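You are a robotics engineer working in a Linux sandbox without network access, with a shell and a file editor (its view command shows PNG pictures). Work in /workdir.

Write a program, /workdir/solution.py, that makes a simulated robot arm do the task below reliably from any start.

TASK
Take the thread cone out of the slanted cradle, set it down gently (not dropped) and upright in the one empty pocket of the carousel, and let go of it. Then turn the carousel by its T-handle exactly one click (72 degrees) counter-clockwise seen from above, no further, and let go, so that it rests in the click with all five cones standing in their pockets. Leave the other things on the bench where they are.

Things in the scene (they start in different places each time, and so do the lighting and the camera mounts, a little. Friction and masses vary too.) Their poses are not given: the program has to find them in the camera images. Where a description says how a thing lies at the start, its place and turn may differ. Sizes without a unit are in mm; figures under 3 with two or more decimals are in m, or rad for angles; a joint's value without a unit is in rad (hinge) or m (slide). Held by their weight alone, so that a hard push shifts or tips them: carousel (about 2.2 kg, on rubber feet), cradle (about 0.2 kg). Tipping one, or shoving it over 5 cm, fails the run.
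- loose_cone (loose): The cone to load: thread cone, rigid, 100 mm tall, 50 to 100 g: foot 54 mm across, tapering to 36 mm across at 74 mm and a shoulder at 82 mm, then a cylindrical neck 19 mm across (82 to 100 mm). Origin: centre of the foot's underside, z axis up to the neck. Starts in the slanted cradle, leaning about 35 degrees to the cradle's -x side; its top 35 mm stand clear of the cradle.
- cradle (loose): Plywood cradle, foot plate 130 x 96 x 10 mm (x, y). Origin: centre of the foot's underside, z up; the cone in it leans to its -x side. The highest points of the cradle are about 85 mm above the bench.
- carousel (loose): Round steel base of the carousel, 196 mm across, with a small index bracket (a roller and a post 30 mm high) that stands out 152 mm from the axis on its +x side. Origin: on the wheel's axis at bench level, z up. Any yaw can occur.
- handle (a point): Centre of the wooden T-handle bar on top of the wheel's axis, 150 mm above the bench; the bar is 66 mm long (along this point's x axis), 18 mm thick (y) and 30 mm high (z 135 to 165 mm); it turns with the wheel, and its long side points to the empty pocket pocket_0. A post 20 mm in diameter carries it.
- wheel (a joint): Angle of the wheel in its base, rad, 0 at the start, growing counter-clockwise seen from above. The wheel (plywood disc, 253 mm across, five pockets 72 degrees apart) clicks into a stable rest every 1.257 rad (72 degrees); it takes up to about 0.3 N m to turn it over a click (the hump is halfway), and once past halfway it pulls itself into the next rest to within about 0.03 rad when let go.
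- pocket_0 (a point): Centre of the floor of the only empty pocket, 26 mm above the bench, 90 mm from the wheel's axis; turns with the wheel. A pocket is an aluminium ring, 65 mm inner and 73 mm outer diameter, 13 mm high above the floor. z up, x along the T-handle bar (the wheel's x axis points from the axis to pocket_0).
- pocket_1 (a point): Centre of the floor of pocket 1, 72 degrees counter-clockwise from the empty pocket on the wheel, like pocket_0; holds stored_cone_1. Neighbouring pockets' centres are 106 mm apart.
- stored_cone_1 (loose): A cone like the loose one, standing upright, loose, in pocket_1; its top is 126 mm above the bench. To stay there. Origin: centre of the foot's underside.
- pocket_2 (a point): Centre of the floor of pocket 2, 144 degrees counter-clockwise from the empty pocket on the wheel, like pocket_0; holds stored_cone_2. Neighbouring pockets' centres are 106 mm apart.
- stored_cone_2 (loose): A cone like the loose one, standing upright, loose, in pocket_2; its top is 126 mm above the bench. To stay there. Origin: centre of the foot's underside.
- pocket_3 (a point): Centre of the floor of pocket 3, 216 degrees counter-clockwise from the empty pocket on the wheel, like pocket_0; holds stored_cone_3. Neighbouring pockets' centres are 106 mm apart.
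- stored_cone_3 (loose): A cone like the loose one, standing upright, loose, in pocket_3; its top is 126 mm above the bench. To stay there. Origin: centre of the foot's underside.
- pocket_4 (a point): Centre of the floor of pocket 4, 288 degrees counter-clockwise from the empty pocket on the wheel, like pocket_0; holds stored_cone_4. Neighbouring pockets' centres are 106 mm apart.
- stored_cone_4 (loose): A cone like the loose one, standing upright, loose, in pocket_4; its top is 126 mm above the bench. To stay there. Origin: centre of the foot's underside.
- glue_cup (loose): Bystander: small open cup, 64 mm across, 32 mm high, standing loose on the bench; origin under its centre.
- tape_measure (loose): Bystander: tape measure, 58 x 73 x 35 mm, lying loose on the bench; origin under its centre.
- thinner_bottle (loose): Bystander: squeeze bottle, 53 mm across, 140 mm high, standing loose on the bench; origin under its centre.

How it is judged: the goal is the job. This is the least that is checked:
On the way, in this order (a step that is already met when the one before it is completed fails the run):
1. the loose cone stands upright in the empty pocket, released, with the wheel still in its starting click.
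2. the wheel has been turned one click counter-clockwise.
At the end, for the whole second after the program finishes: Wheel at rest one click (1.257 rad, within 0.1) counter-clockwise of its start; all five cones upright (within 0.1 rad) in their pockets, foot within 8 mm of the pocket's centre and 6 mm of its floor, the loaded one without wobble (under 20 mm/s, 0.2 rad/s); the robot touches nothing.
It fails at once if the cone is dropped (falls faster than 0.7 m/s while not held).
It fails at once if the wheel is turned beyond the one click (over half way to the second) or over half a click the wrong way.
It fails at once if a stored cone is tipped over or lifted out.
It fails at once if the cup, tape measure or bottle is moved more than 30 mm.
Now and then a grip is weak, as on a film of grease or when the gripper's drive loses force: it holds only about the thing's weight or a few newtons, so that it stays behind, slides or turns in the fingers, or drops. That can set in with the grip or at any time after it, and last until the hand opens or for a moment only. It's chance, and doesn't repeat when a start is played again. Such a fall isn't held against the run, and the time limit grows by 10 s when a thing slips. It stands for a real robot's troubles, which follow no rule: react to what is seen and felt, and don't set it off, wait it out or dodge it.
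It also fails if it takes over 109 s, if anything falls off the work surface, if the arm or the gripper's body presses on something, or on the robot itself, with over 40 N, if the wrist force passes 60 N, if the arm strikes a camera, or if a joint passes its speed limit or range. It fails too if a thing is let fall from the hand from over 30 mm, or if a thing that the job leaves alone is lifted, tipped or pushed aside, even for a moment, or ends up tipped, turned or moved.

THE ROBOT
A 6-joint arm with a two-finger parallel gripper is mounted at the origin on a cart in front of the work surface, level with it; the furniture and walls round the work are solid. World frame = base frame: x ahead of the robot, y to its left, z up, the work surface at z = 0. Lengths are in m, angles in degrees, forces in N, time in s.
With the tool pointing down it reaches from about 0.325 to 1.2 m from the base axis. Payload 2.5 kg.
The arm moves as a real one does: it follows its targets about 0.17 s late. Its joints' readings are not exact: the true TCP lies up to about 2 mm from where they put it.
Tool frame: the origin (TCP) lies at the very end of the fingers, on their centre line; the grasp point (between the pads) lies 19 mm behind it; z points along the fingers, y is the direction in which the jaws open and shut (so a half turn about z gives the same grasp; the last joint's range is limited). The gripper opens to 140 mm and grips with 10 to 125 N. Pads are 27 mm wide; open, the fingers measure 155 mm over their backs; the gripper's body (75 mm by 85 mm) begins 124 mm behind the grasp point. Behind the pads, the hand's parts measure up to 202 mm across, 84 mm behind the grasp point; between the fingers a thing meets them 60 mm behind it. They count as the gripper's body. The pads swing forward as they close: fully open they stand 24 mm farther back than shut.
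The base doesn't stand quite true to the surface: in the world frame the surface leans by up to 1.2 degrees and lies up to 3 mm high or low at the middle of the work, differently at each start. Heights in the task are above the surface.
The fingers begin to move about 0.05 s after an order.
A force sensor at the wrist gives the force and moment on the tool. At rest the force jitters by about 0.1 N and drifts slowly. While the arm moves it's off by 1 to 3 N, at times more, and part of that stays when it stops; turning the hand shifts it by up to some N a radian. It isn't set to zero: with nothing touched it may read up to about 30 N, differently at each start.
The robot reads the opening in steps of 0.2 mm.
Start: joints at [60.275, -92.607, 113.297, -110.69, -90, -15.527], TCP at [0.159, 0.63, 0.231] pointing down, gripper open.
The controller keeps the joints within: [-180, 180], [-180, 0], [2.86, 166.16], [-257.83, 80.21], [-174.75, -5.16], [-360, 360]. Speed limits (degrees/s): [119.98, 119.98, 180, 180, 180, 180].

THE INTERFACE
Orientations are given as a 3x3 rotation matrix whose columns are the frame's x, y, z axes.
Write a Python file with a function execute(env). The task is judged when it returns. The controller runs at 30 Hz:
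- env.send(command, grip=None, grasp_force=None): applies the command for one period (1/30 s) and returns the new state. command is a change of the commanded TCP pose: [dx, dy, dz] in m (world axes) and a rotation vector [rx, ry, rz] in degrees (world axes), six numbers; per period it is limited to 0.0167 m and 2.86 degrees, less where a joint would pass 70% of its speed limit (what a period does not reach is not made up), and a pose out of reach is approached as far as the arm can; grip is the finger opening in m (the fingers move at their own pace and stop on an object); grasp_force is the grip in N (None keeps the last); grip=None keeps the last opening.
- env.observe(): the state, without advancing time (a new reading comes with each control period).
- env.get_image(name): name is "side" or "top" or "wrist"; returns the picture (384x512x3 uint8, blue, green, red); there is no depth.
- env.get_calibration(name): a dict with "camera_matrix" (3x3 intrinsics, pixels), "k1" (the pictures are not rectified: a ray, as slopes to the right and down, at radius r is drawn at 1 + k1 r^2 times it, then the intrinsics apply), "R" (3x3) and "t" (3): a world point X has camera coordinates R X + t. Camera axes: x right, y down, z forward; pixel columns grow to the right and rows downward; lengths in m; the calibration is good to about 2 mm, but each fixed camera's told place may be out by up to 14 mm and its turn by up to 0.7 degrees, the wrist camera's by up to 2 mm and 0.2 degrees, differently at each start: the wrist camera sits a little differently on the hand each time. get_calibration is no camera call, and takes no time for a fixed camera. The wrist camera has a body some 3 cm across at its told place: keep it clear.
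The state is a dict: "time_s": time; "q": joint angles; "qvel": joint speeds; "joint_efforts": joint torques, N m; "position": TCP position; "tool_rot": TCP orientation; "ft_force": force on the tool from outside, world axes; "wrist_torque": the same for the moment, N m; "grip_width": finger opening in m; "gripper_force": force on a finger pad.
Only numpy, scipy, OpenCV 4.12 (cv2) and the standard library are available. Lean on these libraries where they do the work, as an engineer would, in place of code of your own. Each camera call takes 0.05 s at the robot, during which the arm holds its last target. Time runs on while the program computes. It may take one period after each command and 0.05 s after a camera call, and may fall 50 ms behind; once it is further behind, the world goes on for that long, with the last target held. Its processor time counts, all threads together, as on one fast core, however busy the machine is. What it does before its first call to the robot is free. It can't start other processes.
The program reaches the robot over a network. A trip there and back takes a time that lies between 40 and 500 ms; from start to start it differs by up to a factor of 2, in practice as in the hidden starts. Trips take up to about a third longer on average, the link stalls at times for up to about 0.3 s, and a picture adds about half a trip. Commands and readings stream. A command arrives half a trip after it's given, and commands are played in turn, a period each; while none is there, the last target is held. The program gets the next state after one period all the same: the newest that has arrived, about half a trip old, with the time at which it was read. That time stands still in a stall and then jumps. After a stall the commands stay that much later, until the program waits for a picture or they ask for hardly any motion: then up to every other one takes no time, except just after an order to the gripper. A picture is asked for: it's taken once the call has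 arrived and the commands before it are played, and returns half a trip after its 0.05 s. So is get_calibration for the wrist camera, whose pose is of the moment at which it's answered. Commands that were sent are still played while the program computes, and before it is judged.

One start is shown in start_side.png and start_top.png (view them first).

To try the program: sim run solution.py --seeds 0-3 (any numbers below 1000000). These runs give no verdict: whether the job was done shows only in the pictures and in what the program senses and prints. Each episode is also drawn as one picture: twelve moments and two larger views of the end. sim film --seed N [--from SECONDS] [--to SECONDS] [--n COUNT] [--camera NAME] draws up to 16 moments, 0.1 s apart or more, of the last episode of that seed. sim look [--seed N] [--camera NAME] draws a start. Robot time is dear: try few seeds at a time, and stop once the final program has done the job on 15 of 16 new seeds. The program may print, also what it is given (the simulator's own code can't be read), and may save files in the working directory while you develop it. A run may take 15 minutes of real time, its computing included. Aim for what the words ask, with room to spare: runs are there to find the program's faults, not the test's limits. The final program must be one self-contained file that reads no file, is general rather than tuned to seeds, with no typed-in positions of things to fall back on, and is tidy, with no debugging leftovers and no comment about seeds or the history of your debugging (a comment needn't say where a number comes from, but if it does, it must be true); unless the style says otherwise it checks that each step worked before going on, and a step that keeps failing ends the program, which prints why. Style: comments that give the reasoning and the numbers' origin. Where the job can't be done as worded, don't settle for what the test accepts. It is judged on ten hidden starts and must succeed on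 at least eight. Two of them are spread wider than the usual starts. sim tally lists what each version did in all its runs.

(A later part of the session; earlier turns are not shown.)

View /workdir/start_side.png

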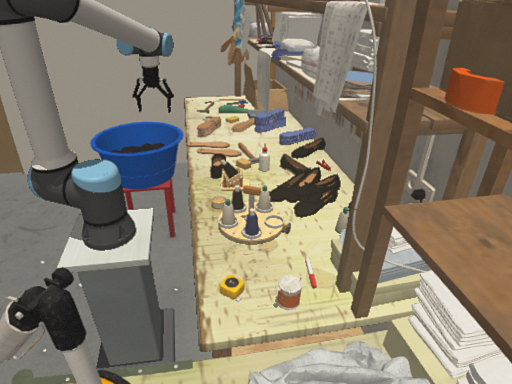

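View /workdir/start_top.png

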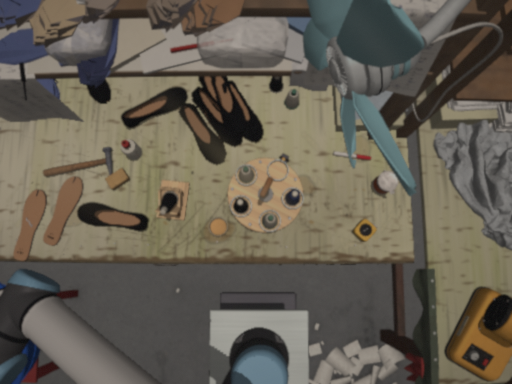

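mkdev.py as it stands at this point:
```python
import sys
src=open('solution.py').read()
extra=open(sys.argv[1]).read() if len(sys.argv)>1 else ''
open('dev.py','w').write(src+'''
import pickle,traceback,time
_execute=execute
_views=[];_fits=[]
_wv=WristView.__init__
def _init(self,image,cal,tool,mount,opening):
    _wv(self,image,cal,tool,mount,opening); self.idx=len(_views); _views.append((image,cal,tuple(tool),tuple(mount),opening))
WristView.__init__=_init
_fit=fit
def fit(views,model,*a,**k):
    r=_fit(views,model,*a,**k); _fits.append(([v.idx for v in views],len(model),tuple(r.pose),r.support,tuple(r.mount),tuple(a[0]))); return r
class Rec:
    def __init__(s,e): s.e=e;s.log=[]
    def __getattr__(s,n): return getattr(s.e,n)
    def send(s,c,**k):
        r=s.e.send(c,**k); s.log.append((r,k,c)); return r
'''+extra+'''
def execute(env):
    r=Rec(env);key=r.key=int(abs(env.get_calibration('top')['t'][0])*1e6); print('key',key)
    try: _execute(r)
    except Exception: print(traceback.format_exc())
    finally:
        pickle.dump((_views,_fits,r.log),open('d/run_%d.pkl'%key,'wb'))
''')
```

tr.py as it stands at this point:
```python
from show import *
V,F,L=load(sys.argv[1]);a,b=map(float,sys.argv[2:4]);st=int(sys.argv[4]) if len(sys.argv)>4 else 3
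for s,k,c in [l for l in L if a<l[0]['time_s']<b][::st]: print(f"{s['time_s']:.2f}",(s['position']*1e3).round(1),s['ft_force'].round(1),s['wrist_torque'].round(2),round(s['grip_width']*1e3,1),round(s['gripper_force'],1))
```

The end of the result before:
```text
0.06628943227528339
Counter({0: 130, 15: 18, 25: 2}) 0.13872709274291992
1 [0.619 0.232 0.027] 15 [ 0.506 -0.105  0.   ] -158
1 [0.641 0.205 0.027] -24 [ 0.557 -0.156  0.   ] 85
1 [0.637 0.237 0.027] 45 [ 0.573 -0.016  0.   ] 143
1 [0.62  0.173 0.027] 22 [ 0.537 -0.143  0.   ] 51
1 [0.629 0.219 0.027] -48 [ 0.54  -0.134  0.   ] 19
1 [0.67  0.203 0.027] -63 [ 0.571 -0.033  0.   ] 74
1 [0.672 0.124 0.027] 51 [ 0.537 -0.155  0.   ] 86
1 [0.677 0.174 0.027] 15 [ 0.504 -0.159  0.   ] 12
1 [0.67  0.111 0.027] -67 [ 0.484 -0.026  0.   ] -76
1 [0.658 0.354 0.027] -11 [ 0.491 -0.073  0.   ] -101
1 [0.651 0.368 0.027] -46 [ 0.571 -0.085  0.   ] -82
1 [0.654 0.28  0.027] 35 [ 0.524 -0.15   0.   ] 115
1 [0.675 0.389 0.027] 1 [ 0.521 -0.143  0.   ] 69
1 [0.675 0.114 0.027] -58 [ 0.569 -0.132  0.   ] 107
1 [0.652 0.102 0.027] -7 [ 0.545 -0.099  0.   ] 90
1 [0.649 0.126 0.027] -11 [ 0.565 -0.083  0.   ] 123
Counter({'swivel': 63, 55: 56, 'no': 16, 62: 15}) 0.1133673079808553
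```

```bash
cd /workdir; cat > inj.py <<'E'
_DELAY={34069:45,20300:60,32906:66,5424:56,43538:70}
_send=Rec.send
def _s(s,c,**k):
    if not hasattr(s,'n'): s.n=0;s.d=_DELAY.get(s.key,10**6)
    if s.n or (s.log and s.log[-1][0]['gripper_force']>10): s.n+=1
    if s.d<s.n<s.d+8: k['grip']=0.024
    return _send(s,c,**k)
Rec.send=_s
E
python3 mkdev.py inj.py; sim run dev.py --seeds 0,20,3,4,14
```

```text
seed 0: ran (67.63 s, 2.68 s of it while the program computed)
  peaks (forces smoothed over 0.04 s; joint_speed as a share of its limit): {'wrist_N': 13.2, 'joint_speed': 0.59}
  printed:
    key 34069
     10.3 s  carousel at (536.8, -100.4, 0.2) mm, yaw -174.2, support 0.98
     13.9 s  cone at (529.6, 274.9, 49.1) mm, leaning 34.6 degrees, support 0.99
     16.4 s  cone from close by: moved (-0.6, -0.1, -0.8) mm, support 0.97
     19.1 s  gripped 17.4 mm
     21.4 s  the cone slipped out of the fingers
     29.9 s  cone at (494.9, 275.2, 59.5) mm, leaning 56.5 degrees, support 0.93
     34.3 s  cone from close by: moved (-0.1, -0.3, -1.9) mm, support 0.91
     37.1 s  gripped 15.8 mm
     39.2 s  in hand: swung 1.7 degrees, neck moved (-0.1, 0.1, -0.4) mm, support 0.93
     43.3 s  in hand: swung 0.5 degrees, neck moved (0.3, 0.1, -0.4) mm, support 0.90
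     48.8 s  touched down -0.7 mm from the expected height
     54.8 s  in the pocket: 2.1 mm off centre, leaning 0.5, support 0.96
     54.8 s  wheel at -0.3 degrees, base moved (0.4, 0.1, 0.3) mm
     58.8 s  gripped the bar, 16.3 mm
     66.0 s  wheel at 71.7 degrees, base moved (0.1, -0.3, 0.3) mm
     66.0 s  in the pocket: 1.3 mm off centre, leaning 1.1, support 0.98
     66.0 s  done: the cone is loaded and the wheel rests one click on
seed 20: ran (47.59 s, 0.82 s of it while the program computed)
  peaks (forces smoothed over 0.04 s; joint_speed as a share of its limit): {'wrist_N': 13.39, 'joint_speed': 0.52}
  printed:
    key 1397
     10.2 s  carousel at (522.4, -79.3, 1.1) mm, yaw 8.0, support 0.98
     13.4 s  cone at (445.6, 192.8, 39.5) mm, leaning 35.6 degrees, support 0.99
     15.8 s  cone from close by: moved (-0.5, -0.2, 0.5) mm, support 0.97
     18.6 s  gripped 16.0 mm
     23.6 s  in hand: swung 0.4 degrees, neck moved (-1.0, -0.0, 0.2) mm, support 1.00
     29.7 s  touched down -2.2 mm from the expected height
     34.7 s  in the pocket: 1.5 mm off centre, leaning 0.6, support 0.98
     34.7 s  wheel at -0.3 degrees, base moved (0.2, -0.0, 0.1) mm
     38.7 s  gripped the bar, 16.3 mm
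     45.9 s  wheel at 71.7 degrees, base moved (0.2, -0.2, 0.2) mm
     45.9 s  in the pocket: 1.8 mm off centre, leaning 1.1, support 1.00
     45.9 s  done: the cone is loaded and the wheel rests one click on
seed 3: ran (29.52 s, 2.38 s of it while the program computed)
  peaks (forces smoothed over 0.04 s; joint_speed as a share of its limit): {'wrist_N': 2.79, 'joint_speed': 0.52}
  printed:
    key 20300
      9.3 s  carousel at (514.8, -104.0, -4.2) mm, yaw 29.4, support 0.97
     12.6 s  cone at (491.7, 243.4, 42.0) mm, leaning 34.9 degrees, support 1.00
     14.9 s  cone from close by: moved (-0.6, 0.1, -0.2) mm, support 0.95
     17.6 s  gripped 17.4 mm
     20.2 s  the cone slipped out of the fingers
     27.7 s  cone at (565.9, 62.0, 18.1) mm, leaning 91.7 degrees, support 0.84
     27.7 s  stopped: the cone lies where the hand cannot take it
seed 4: ran (72.61 s, 4.2 s of it while the program computed)
  peaks (forces smoothed over 0.04 s; joint_speed as a share of its limit): {'wrist_N': 11.51, 'joint_speed': 0.6}
  printed:
    key 32906
      8.9 s  carousel at (549.1, -73.8, 2.8) mm, yaw -150.9, support 0.98
     12.3 s  cone at (526.3, 299.8, 45.5) mm, leaning 34.4 degrees, support 0.94
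     14.5 s  cone from close by: moved (-0.2, 0.2, -0.4) mm, support 0.94
     17.0 s  gripped 17.4 mm
     19.8 s  the cone slipped out of the fingers
     26.8 s  cone at (469.0, 81.9, 33.7) mm, leaning 97.7 degrees, support 0.91
     30.1 s  cone from close by: moved (-0.5, 0.3, -1.6) mm, support 0.84
     31.4 s  the hand met something
     39.2 s  cone at (468.5, 82.4, 29.1) mm, leaning 97.3 degrees, support 0.95
     42.6 s  cone from close by: moved (-1.0, -0.8, -0.4) mm, support 0.89
     45.3 s  gripped 14.4 mm
     47.2 s  in hand: swung 5.8 degrees, neck moved (0.4, 0.1, -0.2) mm, support 0.94
     52.0 s  in hand: swung 2.1 degrees, neck moved (-0.0, -0.2, -0.0) mm, support 0.95
     55.8 s  touched down +2.0 mm from the expected height
     60.7 s  in the pocket: 2.3 mm off centre, leaning 0.9, support 0.96
     60.7 s  wheel at 0.2 degrees, base moved (-0.3, 0.2, -0.2) mm
     64.2 s  gripped the bar, 16.3 mm
     71.0 s  wheel at 71.8 degrees, base moved (-0.2, 0.4, -0.1) mm
     71.0 s  in the pocket: 2.3 mm off centre, leaning 0.7, support 0.89
     71.0 s  done: the cone is loaded and the wheel rests one click on
seed 14: ran (66.16 s, 2.18 s of it while the program computed)
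  peaks (forces smoothed over 0.04 s; joint_speed as a share of its limit): {'wrist_N': 13.93, 'joint_speed': 0.59}
  printed:
    key 43538
     10.2 s  carousel at (544.4, -90.3, 0.2) mm, yaw 129.3, support 0.93
     13.9 s  cone at (633.3, 300.9, 42.6) mm, leaning 35.3 degrees, support 0.93
     16.3 s  cone from close by: moved (-1.4, 0.0, -0.9) mm, support 0.90
     19.1 s  gripped 17.4 mm
     22.3 s  the cone slipped out of the fingers
     30.0 s  cone at (497.4, 117.5, 26.1) mm, leaning 96.4 degrees, support 0.92
     33.8 s  cone from close by: moved (-1.3, -1.0, -3.9) mm, support 0.89
     36.6 s  gripped 14.7 mm
     38.9 s  in hand: swung 3.7 degrees, neck moved (-0.1, -0.2, 0.1) mm, support 0.95
     43.9 s  in hand: swung 2.8 degrees, neck moved (0.3, 0.1, -0.2) mm, support 0.96
     48.0 s  touched down +2.1 mm from the expected height
     53.3 s  in the pocket: 3.8 mm off centre, leaning 0.8, support 0.94
     53.3 s  wheel at 0.4 degrees, base moved (0.2, 0.1, 0.2) mm
     57.3 s  gripped the bar, 16.3 mm
     64.4 s  wheel at 71.7 degrees, base moved (0.0, -0.2, 0.2) mm
     64.4 s  in the pocket: 4.6 mm off centre, leaning 0.8, support 0.89
     64.4 s  done: the cone is loaded and the wheel rests one click on
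seed 0 drawn, picture: /workdir/pics/film_23_0.png
seed 3 drawn, picture: /workdir/pics/film_23_3.png
seed 4 drawn, picture: /workdir/pics/film_23_4.png
seed 14 drawn, picture: /workdir/pics/film_23_14.png
seed 20 drawn, picture: /workdir/pics/film_23_20.png
5 run
```

```bash
cd /workdir; python3 show.py 20300 4; cp d/m.png d/m2.png; python3 show.py 32906 5; python3 tr.py 32906 30.3 32.4 2
```

View /workdir/d/m2.png

View /workdir/d/m.png

```text
30.32 [451.6 216.6  64.2] [-7.4  0.9 -3.4] [ 1.68  0.4  -0.13] 79.9 0.0
30.39 [451.6 216.6  64.1] [-7.4  0.9 -3.3] [ 1.67  0.39 -0.12] 79.9 0.0
30.46 [451.6 216.6  64.1] [-7.4  0.8 -3.2] [ 1.68  0.4  -0.14] 79.9 0.0
30.50 [451.6 216.6  64.1] [-7.4  0.8 -3.4] [ 1.67  0.4  -0.13] 79.9 0.0
30.55 [451.6 216.6  64.1] [-7.4  0.8 -3.4] [ 1.67  0.4  -0.13] 70.1 0.0
30.67 [451.7 216.4  64. ] [-7.4  1.1 -3.2] [ 1.67  0.4  -0.13] 50.2 0.0
30.73 [451.7 216.   63.5] [-7.4  1.3 -2.8] [ 1.69  0.39 -0.14] 49.9 0.0
30.80 [451.9 215.2  62.6] [-7.2  1.1 -2.3] [ 1.67  0.39 -0.14] 49.9 0.0
30.81 [451.9 215.1  62.4] [-7.5  0.8 -2.4] [ 1.67  0.4  -0.14] 49.9 0.0
30.87 [452.  213.8  60.9] [-7.6  1.3 -2.8] [ 1.68  0.4  -0.13] 49.9 0.0
30.95 [452.3 211.3  57.9] [-6.7  1.  -3.6] [ 1.67  0.38 -0.12] 49.9 0.0
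31.06 [452.6 208.2  54.4] [-7.3  1.6 -3.2] [ 1.67  0.4  -0.13] 49.9 0.0
31.13 [453.  205.7  51.3] [-6.7  1.3 -2.8] [ 1.66  0.4  -0.13] 49.9 0.0
31.20 [453.3 203.   48.3] [-7.4  0.9 -2.7] [ 1.66  0.4  -0.13] 49.9 0.0
31.25 [453.5 201.   45.9] [-7.1  0.7 -2.6] [ 1.66  0.39 -0.13] 49.9 0.0
31.32 [453.8 198.1  42.5] [-7.5  0.5 -2.8] [ 1.66  0.39 -0.13] 49.9 0.0
31.38 [454.2 195.1  39.2] [-8.3  2.7  2.8] [ 0.67  0.45 -0.17] 49.9 3.1
31.44 [455.2 192.7  36.8] [-6.5  4.1  6. ] [0.27 0.15 0.07] 49.9 4.0
31.51 [455.2 189.7  33.2] [-8.1  1.8 -1. ] [ 1.43  0.38 -0.13] 49.9 1.0
31.57 [455.3 187.   30.2] [-7.4  1.4 -2.5] [ 1.54  0.36 -0.11] 49.9 0.6
31.64 [455.7 183.8  26.6] [-8.   1.2 -2.1] [ 1.55  0.33 -0.08] 49.9 0.5
31.71 [455.9 181.3  23.9] [-7.7  1.6 -2.4] [ 1.62  0.33 -0.08] 49.9 0.4
31.73 [455.9 180.5  23. ] [-7.7  1.3 -3. ] [ 1.65  0.33 -0.09] 49.9 0.4
31.80 [456.1 178.8  21.1] [-7.6  1.2 -3.6] [ 1.69  0.39 -0.14] 49.9 0.2
31.93 [456.3 177.2  19.3] [-7.3  0.9 -3.3] [ 1.67  0.35 -0.09] 49.9 0.2
31.98 [456.3 176.9  18.9] [-7.4  1.1 -3. ] [ 1.7   0.37 -0.13] 49.9 0.2
32.05 [456.4 176.7  18.7] [-7.2  1.2 -2.9] [ 1.69  0.36 -0.11] 49.9 0.2
32.12 [456.4 176.6  18.7] [-7.5  1.3 -3.1] [ 1.69  0.36 -0.12] 49.9 0.2
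32.17 [456.4 176.6  18.6] [-7.5  1.1 -3. ] [ 1.68  0.36 -0.12] 49.9 0.2
32.26 [456.4 176.6  18.6] [-7.4  1.2 -2.9] [ 1.69  0.37 -0.11] 49.9 0.2
32.33 [456.4 176.6  18.6] [-7.4  1.3 -3.1] [ 1.7   0.36 -0.11] 49.9 0.2
32.37 [456.4 176.6  18.6] [-7.5  1.2 -3. ] [ 1.69  0.37 -0.11] 49.9 0.2
```

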